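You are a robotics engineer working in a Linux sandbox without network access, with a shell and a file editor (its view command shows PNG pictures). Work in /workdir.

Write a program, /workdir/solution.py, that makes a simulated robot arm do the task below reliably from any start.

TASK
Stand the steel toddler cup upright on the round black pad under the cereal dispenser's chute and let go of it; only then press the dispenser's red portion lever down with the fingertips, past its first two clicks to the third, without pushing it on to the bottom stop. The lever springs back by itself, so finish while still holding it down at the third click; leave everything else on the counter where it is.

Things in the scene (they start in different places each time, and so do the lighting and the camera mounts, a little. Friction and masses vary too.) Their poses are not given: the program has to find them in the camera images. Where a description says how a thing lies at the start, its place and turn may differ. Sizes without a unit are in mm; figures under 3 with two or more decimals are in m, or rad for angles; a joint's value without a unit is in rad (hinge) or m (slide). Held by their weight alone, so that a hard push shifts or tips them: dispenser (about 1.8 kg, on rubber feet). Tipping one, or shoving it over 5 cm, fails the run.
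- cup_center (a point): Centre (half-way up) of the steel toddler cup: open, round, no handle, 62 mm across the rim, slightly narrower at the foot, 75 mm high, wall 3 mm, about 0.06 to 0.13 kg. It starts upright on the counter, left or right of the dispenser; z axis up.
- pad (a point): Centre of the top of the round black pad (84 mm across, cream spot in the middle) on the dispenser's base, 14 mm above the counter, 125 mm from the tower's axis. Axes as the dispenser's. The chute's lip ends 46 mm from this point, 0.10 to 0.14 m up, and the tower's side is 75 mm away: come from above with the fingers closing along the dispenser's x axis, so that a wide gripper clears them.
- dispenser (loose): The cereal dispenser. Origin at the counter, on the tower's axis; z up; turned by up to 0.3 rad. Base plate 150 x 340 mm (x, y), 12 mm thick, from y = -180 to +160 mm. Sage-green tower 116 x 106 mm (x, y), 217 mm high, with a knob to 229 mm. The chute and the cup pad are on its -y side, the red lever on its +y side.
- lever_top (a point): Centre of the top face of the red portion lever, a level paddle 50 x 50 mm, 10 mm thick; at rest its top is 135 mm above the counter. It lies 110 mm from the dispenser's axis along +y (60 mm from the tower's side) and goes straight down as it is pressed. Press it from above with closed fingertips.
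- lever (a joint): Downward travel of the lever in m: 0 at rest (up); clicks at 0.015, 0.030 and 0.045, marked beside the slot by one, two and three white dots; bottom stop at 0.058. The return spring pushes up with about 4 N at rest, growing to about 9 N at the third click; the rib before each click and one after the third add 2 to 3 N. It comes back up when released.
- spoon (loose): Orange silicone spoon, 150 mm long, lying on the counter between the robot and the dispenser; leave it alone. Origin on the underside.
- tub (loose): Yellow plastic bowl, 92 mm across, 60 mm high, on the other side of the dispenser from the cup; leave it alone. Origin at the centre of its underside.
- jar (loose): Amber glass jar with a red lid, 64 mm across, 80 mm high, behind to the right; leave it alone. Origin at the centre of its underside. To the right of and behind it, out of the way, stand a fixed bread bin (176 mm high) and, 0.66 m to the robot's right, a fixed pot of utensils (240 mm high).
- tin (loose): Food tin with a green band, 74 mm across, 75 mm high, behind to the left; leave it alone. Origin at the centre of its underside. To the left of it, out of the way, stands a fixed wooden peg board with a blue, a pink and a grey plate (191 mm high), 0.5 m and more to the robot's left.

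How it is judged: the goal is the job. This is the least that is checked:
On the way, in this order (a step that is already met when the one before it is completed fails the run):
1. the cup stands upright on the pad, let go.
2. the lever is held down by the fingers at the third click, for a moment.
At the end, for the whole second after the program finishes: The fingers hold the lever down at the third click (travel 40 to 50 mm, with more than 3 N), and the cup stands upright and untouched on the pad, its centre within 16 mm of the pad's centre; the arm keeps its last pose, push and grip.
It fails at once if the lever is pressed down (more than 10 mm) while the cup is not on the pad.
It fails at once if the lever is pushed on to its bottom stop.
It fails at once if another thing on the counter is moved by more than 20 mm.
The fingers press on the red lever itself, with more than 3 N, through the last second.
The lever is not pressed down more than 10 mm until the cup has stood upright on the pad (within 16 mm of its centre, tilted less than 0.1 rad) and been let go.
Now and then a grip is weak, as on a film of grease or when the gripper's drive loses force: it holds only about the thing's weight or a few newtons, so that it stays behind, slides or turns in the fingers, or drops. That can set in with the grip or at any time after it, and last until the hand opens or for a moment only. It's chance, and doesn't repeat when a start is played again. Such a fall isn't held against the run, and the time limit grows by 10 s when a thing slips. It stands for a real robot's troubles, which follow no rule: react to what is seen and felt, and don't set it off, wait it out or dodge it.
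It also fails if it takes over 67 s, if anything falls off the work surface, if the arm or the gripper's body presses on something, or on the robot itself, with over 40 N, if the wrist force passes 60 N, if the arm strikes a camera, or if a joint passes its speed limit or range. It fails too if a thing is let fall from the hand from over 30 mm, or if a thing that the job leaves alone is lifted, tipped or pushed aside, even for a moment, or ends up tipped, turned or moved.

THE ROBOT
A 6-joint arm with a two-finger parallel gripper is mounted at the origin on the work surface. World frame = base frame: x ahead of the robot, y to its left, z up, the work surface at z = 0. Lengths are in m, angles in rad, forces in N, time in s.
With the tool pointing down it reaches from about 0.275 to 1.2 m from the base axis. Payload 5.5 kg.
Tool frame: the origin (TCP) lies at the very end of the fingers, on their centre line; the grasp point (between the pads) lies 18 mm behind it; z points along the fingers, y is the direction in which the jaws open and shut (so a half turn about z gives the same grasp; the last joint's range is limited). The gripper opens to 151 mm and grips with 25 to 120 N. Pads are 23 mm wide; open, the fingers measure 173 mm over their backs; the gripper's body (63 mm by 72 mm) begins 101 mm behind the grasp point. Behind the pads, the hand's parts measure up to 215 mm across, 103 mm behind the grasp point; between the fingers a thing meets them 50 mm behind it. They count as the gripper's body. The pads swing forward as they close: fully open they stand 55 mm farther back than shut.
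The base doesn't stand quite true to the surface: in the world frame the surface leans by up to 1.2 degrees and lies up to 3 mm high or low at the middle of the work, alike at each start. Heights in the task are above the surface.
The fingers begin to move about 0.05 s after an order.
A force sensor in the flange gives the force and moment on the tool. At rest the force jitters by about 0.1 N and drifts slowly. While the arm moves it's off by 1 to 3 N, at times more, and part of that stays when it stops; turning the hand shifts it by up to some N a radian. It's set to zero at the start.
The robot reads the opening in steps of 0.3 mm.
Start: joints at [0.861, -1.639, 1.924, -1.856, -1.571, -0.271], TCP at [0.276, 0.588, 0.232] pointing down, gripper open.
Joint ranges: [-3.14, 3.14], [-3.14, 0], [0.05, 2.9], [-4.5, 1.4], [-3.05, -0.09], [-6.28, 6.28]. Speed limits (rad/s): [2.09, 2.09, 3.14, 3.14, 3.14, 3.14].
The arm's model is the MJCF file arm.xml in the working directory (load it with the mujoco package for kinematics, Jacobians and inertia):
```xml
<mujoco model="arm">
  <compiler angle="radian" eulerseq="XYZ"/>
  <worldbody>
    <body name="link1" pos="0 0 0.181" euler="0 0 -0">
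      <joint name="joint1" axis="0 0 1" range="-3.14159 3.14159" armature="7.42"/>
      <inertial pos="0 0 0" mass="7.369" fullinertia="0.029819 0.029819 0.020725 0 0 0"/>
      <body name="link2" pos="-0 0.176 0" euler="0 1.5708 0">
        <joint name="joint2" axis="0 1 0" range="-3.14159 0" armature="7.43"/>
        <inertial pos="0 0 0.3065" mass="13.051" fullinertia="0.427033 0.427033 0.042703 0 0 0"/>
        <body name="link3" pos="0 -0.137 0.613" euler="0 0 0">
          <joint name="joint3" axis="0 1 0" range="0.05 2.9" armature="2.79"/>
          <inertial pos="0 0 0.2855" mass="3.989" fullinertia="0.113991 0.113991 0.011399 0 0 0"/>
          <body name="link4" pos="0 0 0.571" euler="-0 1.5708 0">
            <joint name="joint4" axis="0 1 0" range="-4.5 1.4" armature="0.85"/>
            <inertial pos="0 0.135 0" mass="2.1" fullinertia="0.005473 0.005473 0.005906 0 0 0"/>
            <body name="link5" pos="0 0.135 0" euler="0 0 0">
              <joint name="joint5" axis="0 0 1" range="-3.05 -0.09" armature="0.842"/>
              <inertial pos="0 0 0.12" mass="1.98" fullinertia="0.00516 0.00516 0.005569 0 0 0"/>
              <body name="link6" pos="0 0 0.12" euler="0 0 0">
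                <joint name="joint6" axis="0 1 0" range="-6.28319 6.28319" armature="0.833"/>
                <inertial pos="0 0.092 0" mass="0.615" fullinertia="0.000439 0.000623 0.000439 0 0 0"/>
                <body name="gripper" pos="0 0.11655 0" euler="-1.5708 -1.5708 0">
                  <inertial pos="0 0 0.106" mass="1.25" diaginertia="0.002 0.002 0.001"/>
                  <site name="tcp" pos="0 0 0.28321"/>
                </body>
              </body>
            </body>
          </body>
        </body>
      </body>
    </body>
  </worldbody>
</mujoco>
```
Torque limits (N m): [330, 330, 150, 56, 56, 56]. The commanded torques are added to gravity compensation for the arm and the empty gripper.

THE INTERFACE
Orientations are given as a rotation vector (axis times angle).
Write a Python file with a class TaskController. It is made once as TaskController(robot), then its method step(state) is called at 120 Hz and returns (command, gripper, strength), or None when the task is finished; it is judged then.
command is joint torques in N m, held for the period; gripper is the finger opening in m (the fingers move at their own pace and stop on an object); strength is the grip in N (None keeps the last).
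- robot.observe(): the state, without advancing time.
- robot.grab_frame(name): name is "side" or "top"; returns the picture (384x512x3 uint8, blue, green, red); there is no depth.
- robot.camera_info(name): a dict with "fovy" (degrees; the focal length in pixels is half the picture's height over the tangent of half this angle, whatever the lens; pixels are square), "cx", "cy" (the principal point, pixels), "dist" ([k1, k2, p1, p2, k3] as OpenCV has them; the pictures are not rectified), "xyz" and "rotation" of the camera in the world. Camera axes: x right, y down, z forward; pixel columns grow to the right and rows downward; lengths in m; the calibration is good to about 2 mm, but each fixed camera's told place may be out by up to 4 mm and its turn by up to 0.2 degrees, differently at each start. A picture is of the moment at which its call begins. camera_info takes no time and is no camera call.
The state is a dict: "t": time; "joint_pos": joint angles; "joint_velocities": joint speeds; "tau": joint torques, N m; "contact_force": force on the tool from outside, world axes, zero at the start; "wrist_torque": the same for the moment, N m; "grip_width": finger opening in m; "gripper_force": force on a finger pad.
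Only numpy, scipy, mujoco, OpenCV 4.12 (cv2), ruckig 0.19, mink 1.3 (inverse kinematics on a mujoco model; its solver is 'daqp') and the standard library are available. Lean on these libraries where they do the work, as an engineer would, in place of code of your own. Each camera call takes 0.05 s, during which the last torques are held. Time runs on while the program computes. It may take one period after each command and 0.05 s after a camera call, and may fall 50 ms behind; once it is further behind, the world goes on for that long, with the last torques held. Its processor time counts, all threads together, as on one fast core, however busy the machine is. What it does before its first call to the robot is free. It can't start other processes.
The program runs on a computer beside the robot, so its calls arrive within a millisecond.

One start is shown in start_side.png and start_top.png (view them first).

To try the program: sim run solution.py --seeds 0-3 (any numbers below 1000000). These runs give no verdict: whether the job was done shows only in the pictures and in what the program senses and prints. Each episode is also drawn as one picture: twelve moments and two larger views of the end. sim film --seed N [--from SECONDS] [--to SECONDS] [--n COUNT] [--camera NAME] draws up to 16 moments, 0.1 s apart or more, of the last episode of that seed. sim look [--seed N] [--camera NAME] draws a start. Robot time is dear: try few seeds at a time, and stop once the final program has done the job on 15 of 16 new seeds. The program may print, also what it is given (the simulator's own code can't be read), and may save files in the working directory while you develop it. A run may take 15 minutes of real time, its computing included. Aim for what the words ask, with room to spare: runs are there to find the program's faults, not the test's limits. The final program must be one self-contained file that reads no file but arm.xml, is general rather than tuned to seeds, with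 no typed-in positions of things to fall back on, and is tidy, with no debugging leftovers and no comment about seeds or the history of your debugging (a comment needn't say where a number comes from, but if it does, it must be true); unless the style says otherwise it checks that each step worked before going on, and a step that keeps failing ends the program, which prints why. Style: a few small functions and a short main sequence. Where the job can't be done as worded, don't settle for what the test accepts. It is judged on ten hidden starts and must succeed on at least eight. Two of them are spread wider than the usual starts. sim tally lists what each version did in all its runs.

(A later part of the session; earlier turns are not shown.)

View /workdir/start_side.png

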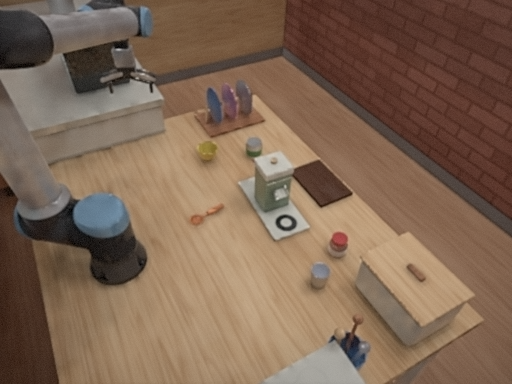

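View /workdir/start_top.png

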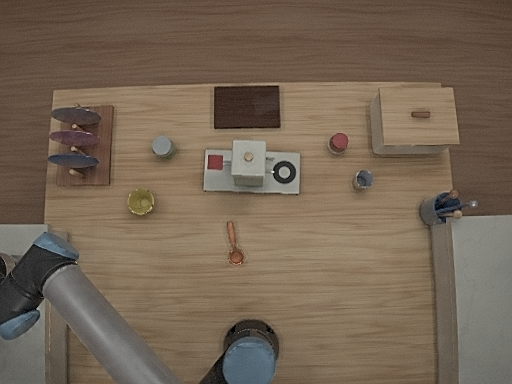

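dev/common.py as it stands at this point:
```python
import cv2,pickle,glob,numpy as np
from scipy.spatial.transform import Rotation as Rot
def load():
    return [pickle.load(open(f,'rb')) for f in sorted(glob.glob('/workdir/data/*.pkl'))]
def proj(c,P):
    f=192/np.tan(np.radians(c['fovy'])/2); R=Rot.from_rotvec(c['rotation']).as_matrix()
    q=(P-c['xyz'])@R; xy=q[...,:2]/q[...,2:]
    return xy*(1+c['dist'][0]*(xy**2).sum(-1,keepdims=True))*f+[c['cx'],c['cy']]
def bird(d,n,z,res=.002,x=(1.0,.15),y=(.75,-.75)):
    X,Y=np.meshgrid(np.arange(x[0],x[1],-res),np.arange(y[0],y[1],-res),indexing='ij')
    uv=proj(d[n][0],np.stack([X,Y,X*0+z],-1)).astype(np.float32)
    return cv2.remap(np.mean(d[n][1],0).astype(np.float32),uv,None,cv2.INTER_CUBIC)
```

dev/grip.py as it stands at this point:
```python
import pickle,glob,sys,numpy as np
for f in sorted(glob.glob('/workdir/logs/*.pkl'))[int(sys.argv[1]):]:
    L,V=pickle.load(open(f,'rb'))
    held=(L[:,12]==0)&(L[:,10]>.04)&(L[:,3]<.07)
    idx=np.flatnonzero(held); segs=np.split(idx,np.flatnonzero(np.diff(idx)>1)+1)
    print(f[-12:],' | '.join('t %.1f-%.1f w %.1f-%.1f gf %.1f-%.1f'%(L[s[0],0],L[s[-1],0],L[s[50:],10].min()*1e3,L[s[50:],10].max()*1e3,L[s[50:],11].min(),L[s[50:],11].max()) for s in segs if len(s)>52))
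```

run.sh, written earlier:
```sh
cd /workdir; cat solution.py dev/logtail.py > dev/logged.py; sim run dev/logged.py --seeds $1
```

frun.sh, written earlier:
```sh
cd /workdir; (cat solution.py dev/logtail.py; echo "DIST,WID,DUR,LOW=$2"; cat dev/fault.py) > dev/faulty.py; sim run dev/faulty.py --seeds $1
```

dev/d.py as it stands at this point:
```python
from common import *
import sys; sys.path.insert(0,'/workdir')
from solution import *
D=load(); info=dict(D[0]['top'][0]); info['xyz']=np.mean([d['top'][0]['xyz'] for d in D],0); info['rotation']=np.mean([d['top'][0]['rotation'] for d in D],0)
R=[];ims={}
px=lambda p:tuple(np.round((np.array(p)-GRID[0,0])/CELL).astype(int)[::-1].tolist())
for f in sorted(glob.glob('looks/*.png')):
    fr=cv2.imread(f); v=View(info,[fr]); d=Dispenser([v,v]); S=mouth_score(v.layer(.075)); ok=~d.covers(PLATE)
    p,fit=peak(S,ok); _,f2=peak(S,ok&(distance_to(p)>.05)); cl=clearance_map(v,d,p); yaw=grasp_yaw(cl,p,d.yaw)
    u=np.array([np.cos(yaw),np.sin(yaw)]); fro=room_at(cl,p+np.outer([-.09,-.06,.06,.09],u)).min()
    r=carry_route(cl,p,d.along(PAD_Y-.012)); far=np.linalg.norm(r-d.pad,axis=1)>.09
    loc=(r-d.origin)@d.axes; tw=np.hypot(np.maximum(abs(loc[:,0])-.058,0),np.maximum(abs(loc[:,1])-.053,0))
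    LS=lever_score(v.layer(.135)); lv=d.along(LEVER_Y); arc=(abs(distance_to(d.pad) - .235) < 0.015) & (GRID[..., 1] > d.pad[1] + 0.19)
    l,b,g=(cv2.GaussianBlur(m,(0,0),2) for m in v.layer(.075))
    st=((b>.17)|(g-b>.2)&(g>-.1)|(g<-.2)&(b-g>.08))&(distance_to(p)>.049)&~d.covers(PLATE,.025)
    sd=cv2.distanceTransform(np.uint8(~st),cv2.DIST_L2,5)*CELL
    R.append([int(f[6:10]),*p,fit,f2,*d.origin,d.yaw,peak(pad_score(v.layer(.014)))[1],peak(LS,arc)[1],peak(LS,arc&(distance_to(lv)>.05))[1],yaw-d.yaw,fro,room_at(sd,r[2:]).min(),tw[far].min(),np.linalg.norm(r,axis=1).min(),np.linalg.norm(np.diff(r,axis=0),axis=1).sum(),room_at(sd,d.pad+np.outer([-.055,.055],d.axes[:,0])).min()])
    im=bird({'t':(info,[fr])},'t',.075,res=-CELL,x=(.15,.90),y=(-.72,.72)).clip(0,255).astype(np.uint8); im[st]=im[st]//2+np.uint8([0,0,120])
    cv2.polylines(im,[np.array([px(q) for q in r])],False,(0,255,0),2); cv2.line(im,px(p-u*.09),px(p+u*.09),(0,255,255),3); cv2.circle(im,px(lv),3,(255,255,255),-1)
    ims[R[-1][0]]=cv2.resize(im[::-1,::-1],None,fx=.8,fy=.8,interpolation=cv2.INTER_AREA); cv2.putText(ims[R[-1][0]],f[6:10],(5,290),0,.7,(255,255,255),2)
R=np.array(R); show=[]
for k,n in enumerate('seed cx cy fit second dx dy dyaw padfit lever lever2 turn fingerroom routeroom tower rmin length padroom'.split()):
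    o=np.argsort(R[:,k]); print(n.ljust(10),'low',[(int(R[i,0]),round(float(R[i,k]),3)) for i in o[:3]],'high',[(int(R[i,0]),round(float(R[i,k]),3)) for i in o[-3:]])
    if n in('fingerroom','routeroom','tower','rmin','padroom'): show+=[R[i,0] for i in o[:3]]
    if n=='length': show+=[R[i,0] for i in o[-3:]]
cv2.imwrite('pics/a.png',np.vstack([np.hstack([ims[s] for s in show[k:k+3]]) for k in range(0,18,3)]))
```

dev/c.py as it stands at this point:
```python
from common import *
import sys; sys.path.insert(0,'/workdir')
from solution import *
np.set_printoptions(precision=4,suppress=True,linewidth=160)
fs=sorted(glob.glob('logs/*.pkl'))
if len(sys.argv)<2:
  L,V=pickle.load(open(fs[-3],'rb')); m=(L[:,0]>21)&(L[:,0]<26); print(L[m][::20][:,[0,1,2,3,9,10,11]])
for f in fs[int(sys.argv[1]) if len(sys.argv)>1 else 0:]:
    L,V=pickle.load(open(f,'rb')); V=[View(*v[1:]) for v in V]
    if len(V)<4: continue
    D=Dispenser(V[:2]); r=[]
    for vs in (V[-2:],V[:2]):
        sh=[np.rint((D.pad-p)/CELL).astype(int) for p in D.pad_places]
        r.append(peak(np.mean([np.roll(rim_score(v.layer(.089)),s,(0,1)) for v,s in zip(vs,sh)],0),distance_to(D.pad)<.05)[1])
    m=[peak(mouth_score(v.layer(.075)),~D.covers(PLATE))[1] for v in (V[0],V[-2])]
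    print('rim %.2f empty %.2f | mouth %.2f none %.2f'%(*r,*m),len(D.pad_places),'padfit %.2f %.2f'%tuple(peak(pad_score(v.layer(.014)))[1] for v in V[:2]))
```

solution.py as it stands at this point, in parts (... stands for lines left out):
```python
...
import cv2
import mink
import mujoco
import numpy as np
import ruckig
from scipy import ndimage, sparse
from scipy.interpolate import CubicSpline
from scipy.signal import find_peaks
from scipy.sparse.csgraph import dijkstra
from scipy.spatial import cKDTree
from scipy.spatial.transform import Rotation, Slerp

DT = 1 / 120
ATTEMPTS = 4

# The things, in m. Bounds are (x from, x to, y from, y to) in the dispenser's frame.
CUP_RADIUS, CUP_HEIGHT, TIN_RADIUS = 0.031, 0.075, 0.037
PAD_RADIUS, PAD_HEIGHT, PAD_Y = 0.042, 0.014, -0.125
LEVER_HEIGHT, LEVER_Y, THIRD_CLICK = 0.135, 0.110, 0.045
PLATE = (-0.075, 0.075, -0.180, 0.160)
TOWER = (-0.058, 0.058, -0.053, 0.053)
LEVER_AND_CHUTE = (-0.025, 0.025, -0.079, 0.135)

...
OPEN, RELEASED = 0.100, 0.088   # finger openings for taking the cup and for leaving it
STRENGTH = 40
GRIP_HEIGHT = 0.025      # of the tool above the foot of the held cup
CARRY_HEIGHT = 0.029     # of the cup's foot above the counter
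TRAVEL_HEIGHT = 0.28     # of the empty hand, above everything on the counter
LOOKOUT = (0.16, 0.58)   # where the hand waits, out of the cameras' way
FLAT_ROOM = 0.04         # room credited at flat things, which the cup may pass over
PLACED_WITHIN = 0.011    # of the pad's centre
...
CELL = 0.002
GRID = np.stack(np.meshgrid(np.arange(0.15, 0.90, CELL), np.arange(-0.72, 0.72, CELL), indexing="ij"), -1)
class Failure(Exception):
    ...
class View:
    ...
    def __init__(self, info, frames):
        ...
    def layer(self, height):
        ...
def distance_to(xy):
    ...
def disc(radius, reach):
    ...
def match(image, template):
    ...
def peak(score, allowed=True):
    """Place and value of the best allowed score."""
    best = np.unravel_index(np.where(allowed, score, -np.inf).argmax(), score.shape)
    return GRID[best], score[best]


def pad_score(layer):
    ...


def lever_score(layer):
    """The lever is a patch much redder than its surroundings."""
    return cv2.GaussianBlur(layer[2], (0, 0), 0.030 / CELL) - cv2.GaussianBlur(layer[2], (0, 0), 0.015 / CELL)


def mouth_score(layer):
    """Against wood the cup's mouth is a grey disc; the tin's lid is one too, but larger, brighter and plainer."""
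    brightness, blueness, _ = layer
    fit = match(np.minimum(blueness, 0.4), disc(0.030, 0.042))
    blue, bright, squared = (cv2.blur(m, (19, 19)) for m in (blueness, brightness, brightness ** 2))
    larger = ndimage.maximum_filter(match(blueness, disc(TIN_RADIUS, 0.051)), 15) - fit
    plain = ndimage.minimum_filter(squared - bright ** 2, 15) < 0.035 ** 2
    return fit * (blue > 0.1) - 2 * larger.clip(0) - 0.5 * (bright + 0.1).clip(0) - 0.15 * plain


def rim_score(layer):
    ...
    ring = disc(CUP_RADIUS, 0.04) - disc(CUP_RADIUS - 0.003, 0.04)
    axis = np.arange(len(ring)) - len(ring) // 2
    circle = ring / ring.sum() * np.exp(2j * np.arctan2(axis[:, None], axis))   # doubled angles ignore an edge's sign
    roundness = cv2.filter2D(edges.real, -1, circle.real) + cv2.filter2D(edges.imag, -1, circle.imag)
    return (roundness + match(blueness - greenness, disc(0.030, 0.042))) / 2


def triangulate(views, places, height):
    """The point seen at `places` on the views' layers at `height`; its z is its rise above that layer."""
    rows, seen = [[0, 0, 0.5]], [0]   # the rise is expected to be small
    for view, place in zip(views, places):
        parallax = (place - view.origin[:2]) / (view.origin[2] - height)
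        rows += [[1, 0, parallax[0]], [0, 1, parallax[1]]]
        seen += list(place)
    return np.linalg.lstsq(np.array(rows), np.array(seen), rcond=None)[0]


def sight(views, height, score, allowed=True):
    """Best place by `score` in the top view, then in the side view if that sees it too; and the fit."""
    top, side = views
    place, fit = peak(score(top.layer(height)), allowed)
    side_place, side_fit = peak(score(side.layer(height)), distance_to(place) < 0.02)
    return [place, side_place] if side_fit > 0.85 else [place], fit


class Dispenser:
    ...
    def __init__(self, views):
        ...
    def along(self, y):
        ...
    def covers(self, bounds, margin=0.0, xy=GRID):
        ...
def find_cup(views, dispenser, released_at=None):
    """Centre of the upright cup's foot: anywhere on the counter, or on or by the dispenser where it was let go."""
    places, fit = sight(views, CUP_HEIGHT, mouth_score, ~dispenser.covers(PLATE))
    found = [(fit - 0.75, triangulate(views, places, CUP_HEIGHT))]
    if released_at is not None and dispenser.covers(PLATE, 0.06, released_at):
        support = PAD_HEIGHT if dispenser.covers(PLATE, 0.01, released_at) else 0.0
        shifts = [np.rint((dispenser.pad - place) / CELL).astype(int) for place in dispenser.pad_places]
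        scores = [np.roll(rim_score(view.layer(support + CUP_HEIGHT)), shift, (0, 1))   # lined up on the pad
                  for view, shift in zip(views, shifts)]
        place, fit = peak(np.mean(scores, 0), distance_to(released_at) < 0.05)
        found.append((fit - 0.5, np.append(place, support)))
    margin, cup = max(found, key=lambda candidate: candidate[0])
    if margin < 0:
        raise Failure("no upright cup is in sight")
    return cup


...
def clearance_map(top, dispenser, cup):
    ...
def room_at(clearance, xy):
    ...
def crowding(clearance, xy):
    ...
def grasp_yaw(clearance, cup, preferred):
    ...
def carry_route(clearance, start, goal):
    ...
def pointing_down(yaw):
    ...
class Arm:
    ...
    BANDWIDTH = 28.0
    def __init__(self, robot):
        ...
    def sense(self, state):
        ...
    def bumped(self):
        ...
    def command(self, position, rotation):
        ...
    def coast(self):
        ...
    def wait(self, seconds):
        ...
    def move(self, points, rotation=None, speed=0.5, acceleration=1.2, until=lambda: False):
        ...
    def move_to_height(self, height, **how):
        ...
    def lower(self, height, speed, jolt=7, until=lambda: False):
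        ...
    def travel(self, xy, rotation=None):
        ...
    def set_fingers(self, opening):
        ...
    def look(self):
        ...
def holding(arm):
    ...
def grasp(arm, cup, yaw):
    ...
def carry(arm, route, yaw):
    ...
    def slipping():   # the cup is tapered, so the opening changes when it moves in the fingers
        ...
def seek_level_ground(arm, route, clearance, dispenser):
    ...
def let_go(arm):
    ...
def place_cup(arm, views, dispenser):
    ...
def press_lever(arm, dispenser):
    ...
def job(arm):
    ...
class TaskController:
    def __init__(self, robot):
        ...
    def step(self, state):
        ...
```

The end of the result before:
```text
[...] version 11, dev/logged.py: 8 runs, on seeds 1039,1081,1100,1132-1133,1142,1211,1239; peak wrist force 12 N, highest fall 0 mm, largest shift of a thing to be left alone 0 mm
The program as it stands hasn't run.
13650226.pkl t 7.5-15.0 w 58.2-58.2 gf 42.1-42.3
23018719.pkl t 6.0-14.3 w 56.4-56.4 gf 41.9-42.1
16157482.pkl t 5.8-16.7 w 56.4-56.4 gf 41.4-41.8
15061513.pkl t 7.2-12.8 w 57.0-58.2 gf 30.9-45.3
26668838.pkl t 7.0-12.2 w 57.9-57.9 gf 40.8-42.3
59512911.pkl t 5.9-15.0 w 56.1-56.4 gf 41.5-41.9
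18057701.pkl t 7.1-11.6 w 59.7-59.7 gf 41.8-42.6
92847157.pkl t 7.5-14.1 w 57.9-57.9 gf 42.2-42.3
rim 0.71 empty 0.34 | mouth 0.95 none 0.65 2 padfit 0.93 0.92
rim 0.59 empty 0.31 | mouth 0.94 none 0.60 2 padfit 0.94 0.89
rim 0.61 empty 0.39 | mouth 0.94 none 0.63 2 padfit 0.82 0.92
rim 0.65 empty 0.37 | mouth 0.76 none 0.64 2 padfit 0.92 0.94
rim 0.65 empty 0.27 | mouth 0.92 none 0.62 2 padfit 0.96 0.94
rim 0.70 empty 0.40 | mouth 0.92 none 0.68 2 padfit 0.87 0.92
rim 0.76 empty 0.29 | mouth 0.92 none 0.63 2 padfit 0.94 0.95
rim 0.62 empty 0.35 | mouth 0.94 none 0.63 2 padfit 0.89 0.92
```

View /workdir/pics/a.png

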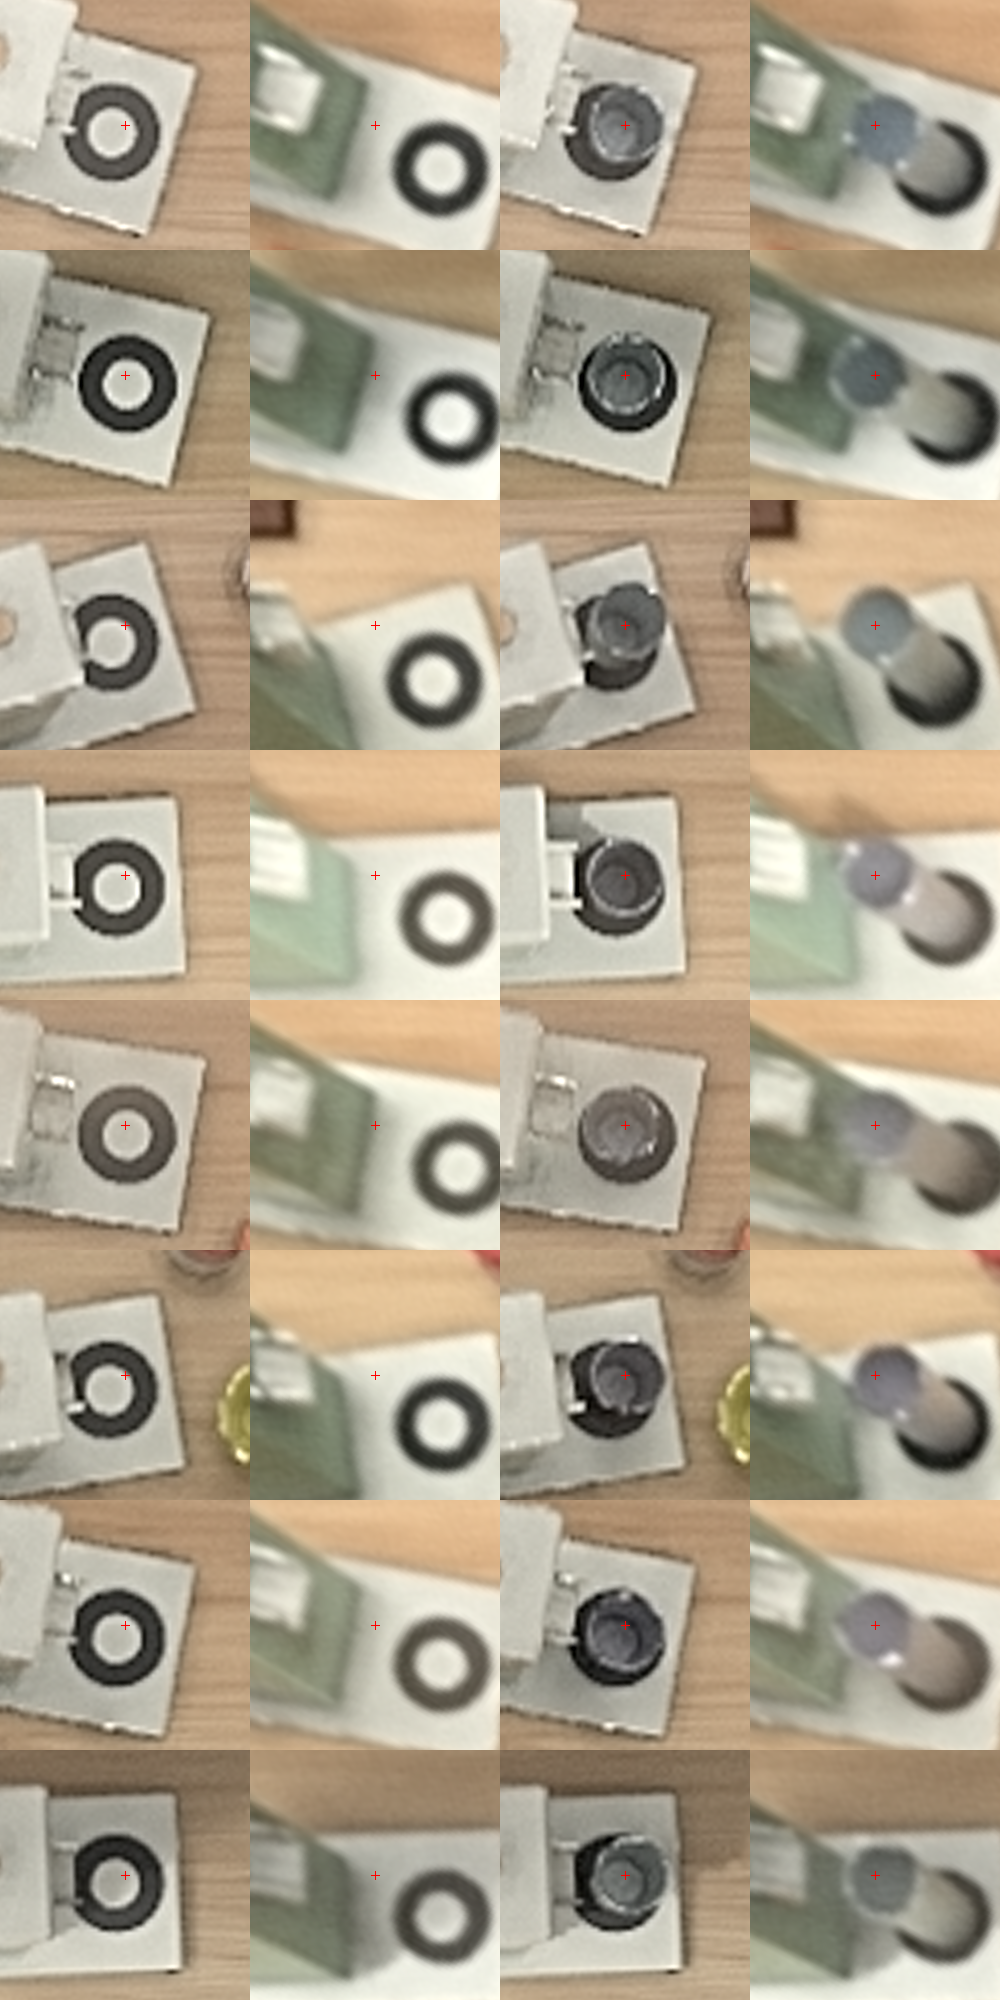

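```bash
cd /workdir; cat > dev/f.py <<'E'
from common import *
import sys; sys.path.insert(0,'/workdir')
from solution import *
np.set_printoptions(precision=3,suppress=True,linewidth=170)
L,V=pickle.load(open(sorted(glob.glob('logs/*.pkl'))[-5],'rb')); v=View(*V[0][1:])
def feats(v):
    l,b,g=v.layer(.075); fit=match(np.minimum(b,.4),disc(.030,.042)); lb=cv2.blur(l,(19,19)); var=cv2.blur(l*l,(19,19))-lb*lb
    larger=ndimage.maximum_filter(match(b,disc(TIN_RADIUS,.051)),15)-fit
    return fit,larger,lb,np.sqrt(ndimage.minimum_filter(var,15).clip(0)),np.sqrt(ndimage.minimum_filter(var,7).clip(0)),cv2.blur(b,(19,19))
p,s=peak(mouth_score(v.layer(.075))); F=feats(v); print(p,s,[round(float(room_at(m,p)),3) for m in F])
p2,_=peak(F[0],distance_to(p)<.02); print(p2,[round(float(room_at(m,p2)),3) for m in F])
cv2.imwrite('pics/a.png',np.hstack([bird({'t':V[k][1:]},'t',.075,res=.0005,x=(p[0]+.1,p[0]-.0999),y=(p[1]+.1,p[1]-.0999)) for k in(0,1)]).clip(0,255).astype(np.uint8))
E
python dev/f.py
```

View /workdir/pics/a.png

```text
[ 0.426 -0.412] 0.7613191604614258 [0.832, 0.036, -0.664, 0.099, 0.099, 0.219]
[ 0.426 -0.412] [0.832, 0.036, -0.664, 0.099, 0.099, 0.219]
```

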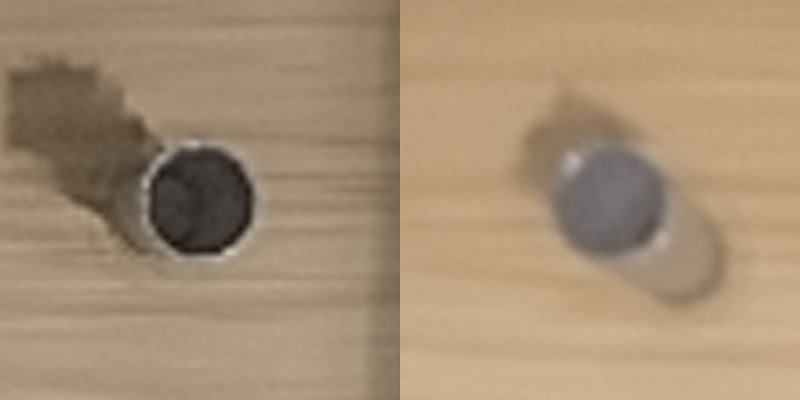

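```bash
cd /workdir; python - <<'E'
s=open('solution.py').read()
a=s.index("def mouth_score"); b=s.index("def triangulate")
s=s[:a]+'''def roundness(layer):
    """Share of a circle of the cup's size along which there is an edge."""
    brightness, blueness, greenness = layer
    slopes = [(cv2.Sobel(m, -1, 1, 0) + 1j * cv2.Sobel(m, -1, 0, 1)) / 8
              for m in (brightness, 6 * (blueness - greenness), 3 * greenness)]
    edges = sum(g * g for g in slopes) / (sum(abs(g) ** 2 for g in slopes) + 0.04 ** 2)
    ring = disc(CUP_RADIUS, 0.04) - disc(CUP_RADIUS - 0.003, 0.04)
    axis = np.arange(len(ring)) - len(ring) // 2
    circle = ring / ring.sum() * np.exp(2j * np.arctan2(axis[:, None], axis))   # doubled angles ignore an edge's sign
    return cv2.filter2D(edges.real, -1, circle.real) + cv2.filter2D(edges.imag, -1, circle.imag)


def mouth_score(layer):
    """Against wood the cup's mouth is a grey disc; the tin's lid is one too, but brighter and plainer."""
    brightness, blueness, _ = layer
    fit = 0.6 * match(np.minimum(blueness, 0.4), disc(0.030, 0.042)) + 0.4 * roundness(layer)
    blue, bright, squared = (cv2.blur(m, (19, 19)) for m in (blueness, brightness, brightness ** 2))
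    plain = ndimage.minimum_filter(squared - bright ** 2, 15) < 0.035 ** 2
    return fit * (blue > 0.1) - 0.5 * (bright + 0.1).clip(0) - 0.15 * plain


def rim_score(layer):
    """Against the dispenser the cup's mouth is a bluish disc with an edge all round."""
    return (roundness(layer) + match(layer[1] - layer[2], disc(0.030, 0.042))) / 2


'''+s[b:]
s=s.replace("CUP_RADIUS, CUP_HEIGHT, TIN_RADIUS = 0.031, 0.075, 0.037","CUP_RADIUS, CUP_HEIGHT = 0.031, 0.075")
open('solution.py','w').write(s)
E
python dev/d.py | grep -E '^(cx|cy|fit|second)'; cat > dev/g.py <<'E'
from common import *
import sys; sys.path.insert(0,'/workdir')
from solution import *
np.set_printoptions(precision=1,suppress=True,linewidth=170)
S=[[View(*d[n]) for n in('top','side')] for d in load()]
for f in sorted(glob.glob('logs/*.pkl'))[8:]:
    L,V=pickle.load(open(f,'rb')); S.append([View(*v[1:]) for v in V[:2]])
for vs in S:
    l=vs[0].layer(.075); p,f=peak(mouth_score(l),abs(GRID[...,1])>.2); q,_=peak(match(np.minimum(l[1],.4),disc(.03,.042)),distance_to(p)<.02)
    l=vs[1].layer(.075); p2,f2=peak(mouth_score(l),distance_to(p)<.02); f3=peak(match(np.minimum(l[1],.4),disc(.03,.042)),distance_to(p)<.02)[1]
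    print('y %.2f top %.2f'%(p[1],f),(p-q)*1000,'side %.2f (%.2f)'%(f2,f3),(p2-p)*1000)
E
python dev/g.py
```

```text
cx         low [(1235, 0.33), (1102, 0.35), (1165, 0.35)] high [(1145, 0.62), (1089, 0.636), (1005, 0.636)]
cy         low [(1103, -0.508), (1062, -0.504), (1078, -0.494)] high [(1095, 0.536), (1138, 0.542), (1124, 0.55)]
fit        low [(1104, 0.774), (1016, 0.781), (1088, 0.796)] high [(1047, 0.915), (1110, 0.916), (1063, 0.917)]
second     low [(1035, 0.454), (1104, 0.457), (1117, 0.462)] high [(1085, 0.66), (1211, 0.676), (1188, 0.691)]
y 0.35 top 0.90 [2. 0.] side 0.75 (0.79) [4. 0.]
y 0.33 top 0.87 [ 0. -2.] side 0.83 (0.88) [-4.  4.]
y 0.49 top 0.86 [ 2. -4.] side 0.79 (0.83) [6. 8.]
y -0.47 top 0.88 [ 0. -2.] side 0.94 (0.95) [-2. -6.]
y 0.39 top 0.90 [-2. -2.] side 0.78 (0.84) [ 4. 10.]
y 0.31 top 0.84 [-2. -2.] side 0.79 (0.81) [6. 8.]
y -0.39 top 0.86 [0. 2.] side 0.93 (0.95) [-2. -2.]
y 0.32 top 0.87 [ 0. -2.] side 0.73 (0.77) [ 2. 16.]
y -0.48 top 0.89 [-2.  2.] side 0.92 (0.96) [ 0. -8.]
y -0.32 top 0.84 [4. 0.] side 0.91 (0.95) [-16.  -4.]
y -0.40 top 0.90 [-2.  0.] side 0.74 (0.95) [ 6. -4.]
y 0.49 top 0.88 [2. 0.] side 0.83 (0.88) [ 0. 10.]
y 0.32 top 0.88 [-2.  0.] side 0.82 (0.88) [-6. -4.]
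y 0.52 top 0.84 [-2. -4.] side 0.83 (0.87) [ 8. 14.]
y -0.38 top 0.85 [2. 0.] side 0.93 (0.94) [-4. -8.]
y -0.32 top 0.86 [2. 0.] side 0.91 (0.94) [ -6. -10.]
y -0.27 top 0.88 [-2.  2.] side 0.92 (0.95) [  4. -10.]
y 0.32 top 0.89 [0. 0.] side 0.78 (0.85) [4. 8.]
y -0.32 top 0.89 [0. 0.] side 0.73 (0.93) [ 2. -4.]
y -0.46 top 0.87 [-2. -2.] side 0.89 (0.96) [-2. -2.]
y -0.34 top 0.85 [-4.  0.] side 0.92 (0.94) [-10. -12.]
y 0.30 top 0.92 [0. 0.] side 0.88 (0.90) [-8.  4.]
y 0.37 top 0.86 [-2. -2.] side 0.85 (0.89) [10.  2.]
y 0.41 top 0.85 [ 0. -2.] side 0.72 (0.79) [ 8. 12.]
y -0.38 top 0.83 [-2.  4.] side 0.93 (0.96) [  2. -12.]
y 0.40 top 0.90 [-2. -2.] side 0.85 (0.89) [-4.  6.]
y -0.46 top 0.87 [-2. -2.] side 0.89 (0.96) [-2. -2.]
y -0.34 top 0.85 [-4.  0.] side 0.92 (0.94) [-10. -12.]
y 0.30 top 0.92 [0. 0.] side 0.88 (0.90) [-8.  4.]
y -0.41 top 0.88 [2. 0.] side 0.90 (0.91) [-10.  -8.]
y 0.34 top 0.90 [0. 0.] side 0.45 (0.65) [ 4. 12.]
y 0.44 top 0.88 [0. 0.] side 0.78 (0.83) [-2. 16.]
y -0.41 top 0.84 [0. 2.] side 0.89 (0.91) [ 0. -6.]
y -0.32 top 0.86 [ 0. -2.] side 0.90 (0.93) [-6. -8.]
y 0.44 top 0.82 [2. 0.] side 0.73 (0.80) [-4. -4.]
y -0.36 top 0.87 [2. 0.] side 0.71 (0.91) [-4. -6.]
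y -0.36 top 0.82 [-2.  0.] side 0.86 (0.93) [-6. -6.]
```

```bash
cd /workdir; python - <<'E'
s=open('solution.py').read()
a=s.index("def mouth_score"); b=s.index("def rim_score")
s=s[:a]+'''def mouth_score(layer):
    """Against wood the cup's mouth is a grey disc."""
    return match(np.minimum(layer[1], 0.4), disc(0.030, 0.042))


def cup_like(layer):
    """Cells that are grey, ringed by an edge, and neither as bright nor as plain as the tin's lid."""
    brightness, blueness, _ = layer
    blue, bright, squared = (cv2.blur(m, (19, 19)) for m in (blueness, brightness, brightness ** 2))
    plain = ndimage.minimum_filter(squared - bright ** 2, 15) < 0.04 ** 2
    return (blue > 0.1) & (ndimage.maximum_filter(roundness(layer), 5) > 0.42) & (bright < 0) & ~plain


'''+s[b:]
s=s.replace('''    places, fit = sight(views, CUP_HEIGHT, mouth_score, ~dispenser.covers(PLATE))
''','''    allowed = cup_like(views[0].layer(CUP_HEIGHT)) & ~dispenser.covers(PLATE)
    places, fit = sight(views, CUP_HEIGHT, mouth_score, allowed)
''')
s=s.replace('''    best = np.unravel_index(np.where(allowed, score, -np.inf).argmax(), score.shape)
''','''    score = np.where(allowed, score, -1.0)
    best = np.unravel_index(score.argmax(), score.shape)
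''')
s=s.replace("side_fit > 0.85","side_fit > 0.8").replace("fit - 0.75","fit - 0.72").replace("fit - 0.5,","fit - 0.47,")
open('solution.py','w').write(s)
s=open('dev/d.py').read()
s=s.replace("ok=~d.covers(PLATE)","ok=~d.covers(PLATE)&cup_like(v.layer(.075))").replace("R.append([int(f[6:10]),*p,fit,f2,","R.append([int(f[6:10]),*p,fit,f2,room_at(ndimage.maximum_filter(roundness(v.layer(.075)),5),p),room_at(cv2.blur(v.layer(.075)[0],(19,19)),p),room_at(cv2.blur(v.layer(.075)[1],(19,19)),p),").replace("fit second","fit second round bright blue")
open('dev/d.py','w').write(s)
s=open('dev/c.py').read()
s=s.replace("~D.covers(PLATE))","~D.covers(PLATE)&cup_like(v.layer(.075)))")
open('dev/c.py','w').write(s)
E
python dev/d.py | grep -E '^(cx|cy|fit|second|round|bright|blue)'; python dev/c.py 0
```

```text
cx         low [(1235, 0.33), (1102, 0.348), (1165, 0.35)] high [(1145, 0.622), (1005, 0.632), (1089, 0.636)]
cy         low [(1103, -0.506), (1062, -0.504), (1231, -0.494)] high [(1095, 0.536), (1138, 0.542), (1124, 0.552)]
fit        low [(1133, 0.844), (1024, 0.891), (1088, 0.894)] high [(1117, 0.959), (1093, 0.96), (1019, 0.961)]
second     low [(1000, -1.0), (1001, -1.0), (1002, -1.0)] high [(1058, 0.53), (1128, 0.536), (1235, 0.635)]
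round      low [(1016, 0.572), (1104, 0.609), (1031, 0.663)] high [(1096, 0.882), (1063, 0.884), (1047, 0.891)]
bright     low [(1071, -0.962), (1096, -0.93), (1216, -0.917)] high [(1031, -0.163), (1230, -0.14), (1144, -0.114)]
blue       low [(1031, 0.186), (1104, 0.199), (1133, 0.213)] high [(1199, 0.432), (1143, 0.435), (1200, 0.438)]
rim 0.77 empty 0.32 | mouth 0.94 none -1.00 2 padfit 0.94 0.92
rim 0.65 empty 0.39 | mouth 0.90 none -1.00 2 padfit 0.94 0.92
rim 0.75 empty 0.38 | mouth 0.91 none -1.00 2 padfit 0.95 0.90
rim 0.79 empty 0.29 | mouth 0.94 none -1.00 2 padfit 0.93 0.90
rim 0.79 empty 0.30 | mouth 0.95 none -1.00 2 padfit 0.95 0.94
rim 0.74 empty 0.30 | mouth 0.93 none -1.00 2 padfit 0.95 0.92
rim 0.77 empty 0.30 | mouth 0.94 none -1.00 2 padfit 0.97 0.92
rim 0.66 empty 0.31 | mouth 0.93 none -1.00 2 padfit 0.95 0.92
rim 0.72 empty 0.41 | mouth 0.92 none -1.00 2 padfit 0.95 0.95
rim 0.75 empty 0.40 | mouth 0.94 none -1.00 2 padfit 0.95 0.91
rim 0.75 empty 0.28 | mouth 0.93 none -1.00 2 padfit 0.95 0.91
rim 0.76 empty 0.30 | mouth 0.95 none -1.00 2 padfit 0.93 0.91
rim 0.72 empty 0.36 | mouth 0.95 none -1.00 2 padfit 0.96 0.92
rim 0.71 empty 0.28 | mouth 0.90 none -1.00 2 padfit 0.90 0.93
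rim 0.68 empty 0.39 | mouth 0.93 none -1.00 2 padfit 0.95 0.92
rim 0.73 empty 0.31 | mouth 0.96 none -1.00 2 padfit 0.90 0.92
rim 0.77 empty 0.40 | mouth 0.94 none -1.00 2 padfit 0.95 0.91
rim 0.28 empty 0.28 | mouth 0.93 none -1.00 2 padfit 0.95 0.91
rim 0.80 empty 0.30 | mouth 0.95 none -1.00 2 padfit 0.93 0.91
rim 0.71 empty 0.34 | mouth 0.95 none -1.00 2 padfit 0.93 0.92
rim 0.59 empty 0.31 | mouth 0.94 none -1.00 2 padfit 0.94 0.89
rim 0.61 empty 0.39 | mouth 0.94 none -1.00 2 padfit 0.82 0.92
rim 0.65 empty 0.37 | mouth 0.83 none -1.00 2 padfit 0.92 0.94
rim 0.65 empty 0.27 | mouth 0.92 none -1.00 2 padfit 0.96 0.94
rim 0.70 empty 0.40 | mouth 0.92 none -1.00 2 padfit 0.87 0.92
rim 0.76 empty 0.29 | mouth 0.92 none -1.00 2 padfit 0.94 0.95
rim 0.62 empty 0.35 | mouth 0.94 none -1.00 2 padfit 0.89 0.92
```

```bash
cd /workdir; sed -i 's/(bright < 0) /(bright < 0.1) /; s/fit - 0.72/fit - 0.7/' solution.py; python dev/d.py | grep -E '^(fit|second)'; 
for a in "21 0.075,0.0595,0.15,0.053" "22 0.07,0.066,0.08,0.053" "24 0.30,0.066,0.25,0.053" "26 0.11,0.066,0.25,0.053"; do sh dev/frun.sh $a | grep -v -e '^1 run' -e printed; done; sim tally | tail -5; python dev/grip.py -4
```

```text
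fit        low [(1133, 0.844), (1024, 0.891), (1088, 0.894)] high [(1117, 0.959), (1093, 0.96), (1019, 0.961)]
second     low [(1000, -1.0), (1001, -1.0), (1002, -1.0)] high [(1058, 0.53), (1128, 0.536), (1235, 0.635)]
seed 21: ran (42.76 s, 0.3 s of it while the program computed)
  peaks (forces smoothed over 0.04 s; joint_speed as a share of its limit): {'wrist_N': 11.72, 'joint_speed': 0.49}
    FAULT at 10.05 [ 0.54996238 -0.25400732  0.05392705]
    The cup slipped or met something on the way.
    The cup stands 88 mm from the pad's centre.
    The cup stands 2 mm from the pad's centre.
    The lever is 44.5 mm down after 3 clicks, held with 8.4 N.
    /workdir/logs/1799221268081237374.pkl
seed 21 drawn, picture: /workdir/pics/film_52_21.png
seed 22: ran (17.21 s, 0.17 s of it while the program computed)
  peaks (forces smoothed over 0.04 s; joint_speed as a share of its limit): {'wrist_N': 10.63, 'joint_speed': 0.55}
    FAULT at 10.4167 [ 0.49509809 -0.17488321  0.05393954]
    The cup slipped or met something on the way.
    Stopping: no upright cup is in sight.
    /workdir/logs/1799221327243171130.pkl
seed 22 drawn, picture: /workdir/pics/film_53_22.png
seed 24: ran (42.23 s, 0.23 s of it while the program computed)
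  peaks (forces smoothed over 0.04 s; joint_speed as a share of its limit): {'wrist_N': 12.33, 'joint_speed': 0.66}
    FAULT at 10.1417 [0.35467971 0.16219958 0.05387604]
    The cup slipped or met something on the way.
    The cup stands 285 mm from the pad's centre.
    The cup stands 4 mm from the pad's centre.
    The lever is 44.4 mm down after 3 clicks, held with 9.2 N.
    /workdir/logs/1799221351168444533.pkl
seed 24 drawn, picture: /workdir/pics/film_54_24.png
seed 26: ran (37.53 s, 0.32 s of it while the program computed)
  peaks (forces smoothed over 0.04 s; joint_speed as a share of its limit): {'wrist_N': 11.99, 'joint_speed': 0.58}
    FAULT at 10.125 [ 0.49994238 -0.22886254  0.05396477]
    The cup slipped or met something on the way.
    The cup stands 89 mm from the pad's centre.
    The cup stands 6 mm from the pad's centre.
    The lever is 44.5 mm down after 3 clicks, held with 7.7 N.
    /workdir/logs/1799221403389245224.pkl
seed 26 drawn, picture: /workdir/pics/film_55_26.png
version 12, dev/faulty.py: 1 runs, on seeds 21; peak wrist force 12 N, highest fall 0 mm, largest shift of a thing to be left alone 0 mm
version 13, dev/faulty.py: 1 runs, on seeds 22; peak wrist force 11 N, highest fall 6 mm, largest shift of a thing to be left alone 0 mm
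version 14, dev/faulty.py: 1 runs, on seeds 24; peak wrist force 12 N, highest fall 12 mm, largest shift of a thing to be left alone 0 mm
version 15, dev/faulty.py: 1 runs, on seeds 26; peak wrist force 12 N, highest fall 21 mm, largest shift of a thing to be left alone 0 mm
The program as it stands hasn't run.
81237374.pkl t 7.2-13.7 w 57.0-59.4 gf 0.1-43.9 | t 24.2-28.8 w 58.5-58.5 gf 42.1-42.3
43171130.pkl t 7.0-11.1 w 58.8-65.9 gf 0.0-42.2
68444533.pkl t 6.4-10.6 w 58.2-65.9 gf 0.0-42.2 | t 19.9-28.8 w 57.9-57.9 gf 40.7-42.2
89245224.pkl t 7.3-10.6 w 58.2-65.9 gf 0.0-43.1 | t 20.5-24.0 w 58.5-58.5 gf 41.5-42.3
```

```bash
cd /workdir; python - <<'E'
import sys; sys.path.insert(0,'dev')
from common import *
L,V=pickle.load(open(sorted(glob.glob('logs/*.pkl'))[-3],'rb')); p=(.5,-.17)
np.set_printoptions(precision=4,suppress=True); m=(L[:,0]>10.35)&(L[:,0]<11.7); print(L[m][::6][:,[0,1,2,3,7,8,9,10,11]])
cv2.imwrite('pics/a.png',np.hstack([bird({'t':V[k][1:]},'t',.03,res=.0006,x=(p[0]+.2,p[0]-.1999),y=(p[1]+.2,p[1]-.1999))*1.3 for k in(2,3)]).clip(0,255).astype(np.uint8))
E
```

View /workdir/pics/a.png

```text
[[10.3583  0.494  -0.1801  0.0539 -0.294  -2.4101 -1.1772  0.0588 42.2254]
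 [10.4083  0.495  -0.1756  0.054   0.1992 -1.1434 -1.3017  0.0588 42.2237]
 [10.4583  0.4958 -0.1711  0.0539  1.2157 -0.6539 -0.9157  0.0588 42.2211]
 [10.5083  0.4965 -0.1667  0.0539  1.0676 -0.3987  0.2737  0.0639  0.    ]
 [10.5583  0.4969 -0.1639  0.054   0.7216  0.5225  0.2806  0.0653  0.    ]
 [10.6083  0.4971 -0.1638  0.0541 -1.7358 -4.2698 11.7169  0.0588 37.1334]
 [10.6583  0.4972 -0.1642  0.0543 -0.1065 -1.4657  3.0365  0.0588 41.1313]
 [10.7083  0.4972 -0.1642  0.0543 -0.0623 -1.5751  3.2346  0.0588 41.1753]
 [10.7583  0.4972 -0.1642  0.0543  0.2518 -1.3129  3.4207  0.0588 41.2035]
 [10.8083  0.4972 -0.1642  0.0543  0.1885 -1.6898  3.0292  0.0588 41.3239]
 [10.8583  0.4972 -0.1642  0.0543 -0.1286 -2.1649  4.1236  0.0588 41.3771]
 [10.9083  0.4972 -0.1638  0.0544 -0.2704 -3.0062  4.2585  0.0588 41.3762]
 [10.9583  0.4973 -0.163   0.0544 -0.9513 -3.2479  6.7862  0.0588 41.4923]
 [11.0083  0.4973 -0.1615  0.0546 -1.8082 -4.998   8.8568  0.0588 41.5925]
 [11.0583  0.4974 -0.1608  0.0548 -0.7111 -3.4886  7.4132  0.0588 41.3655]
 [11.1083  0.4974 -0.1609  0.0547 -1.2625 -3.7009  8.871   0.0588 41.4342]
 [11.1583  0.4974 -0.161   0.0547 -1.0975 -4.1057  8.1152  0.0588 41.4153]
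 [11.2083  0.4973 -0.1606  0.0545  0.6576 -0.8248  0.0633  0.0624  0.    ]
 [11.2583  0.4971 -0.1599  0.0541  1.2133 -0.6037 -0.0663  0.0704  0.    ]
 [11.3083  0.4971 -0.1597  0.054   0.921  -0.5391  0.7488  0.0784  0.    ]
 [11.3583  0.497  -0.1596  0.0539  0.8483 -0.3734  0.283   0.0864  0.    ]
 [11.4083  0.497  -0.1596  0.0539  1.0157 -0.5559  0.5085  0.0879  0.    ]
 [11.4583  0.497  -0.1595  0.0539  0.7752 -0.7401 -0.1783  0.0879  0.    ]
 [11.5083  0.497  -0.1596  0.054   0.9346 -0.5807  0.0039  0.0879  0.    ]
 [11.5583  0.497  -0.1596  0.0539  1.0723 -0.9232  0.0704  0.0879  0.    ]
 [11.6083  0.497  -0.1596  0.0539  0.8455 -0.4465  0.2258  0.0879  0.    ]
 [11.6583  0.497  -0.1596  0.0539  1.0881 -0.7782  0.1792  0.0879  0.    ]]
```

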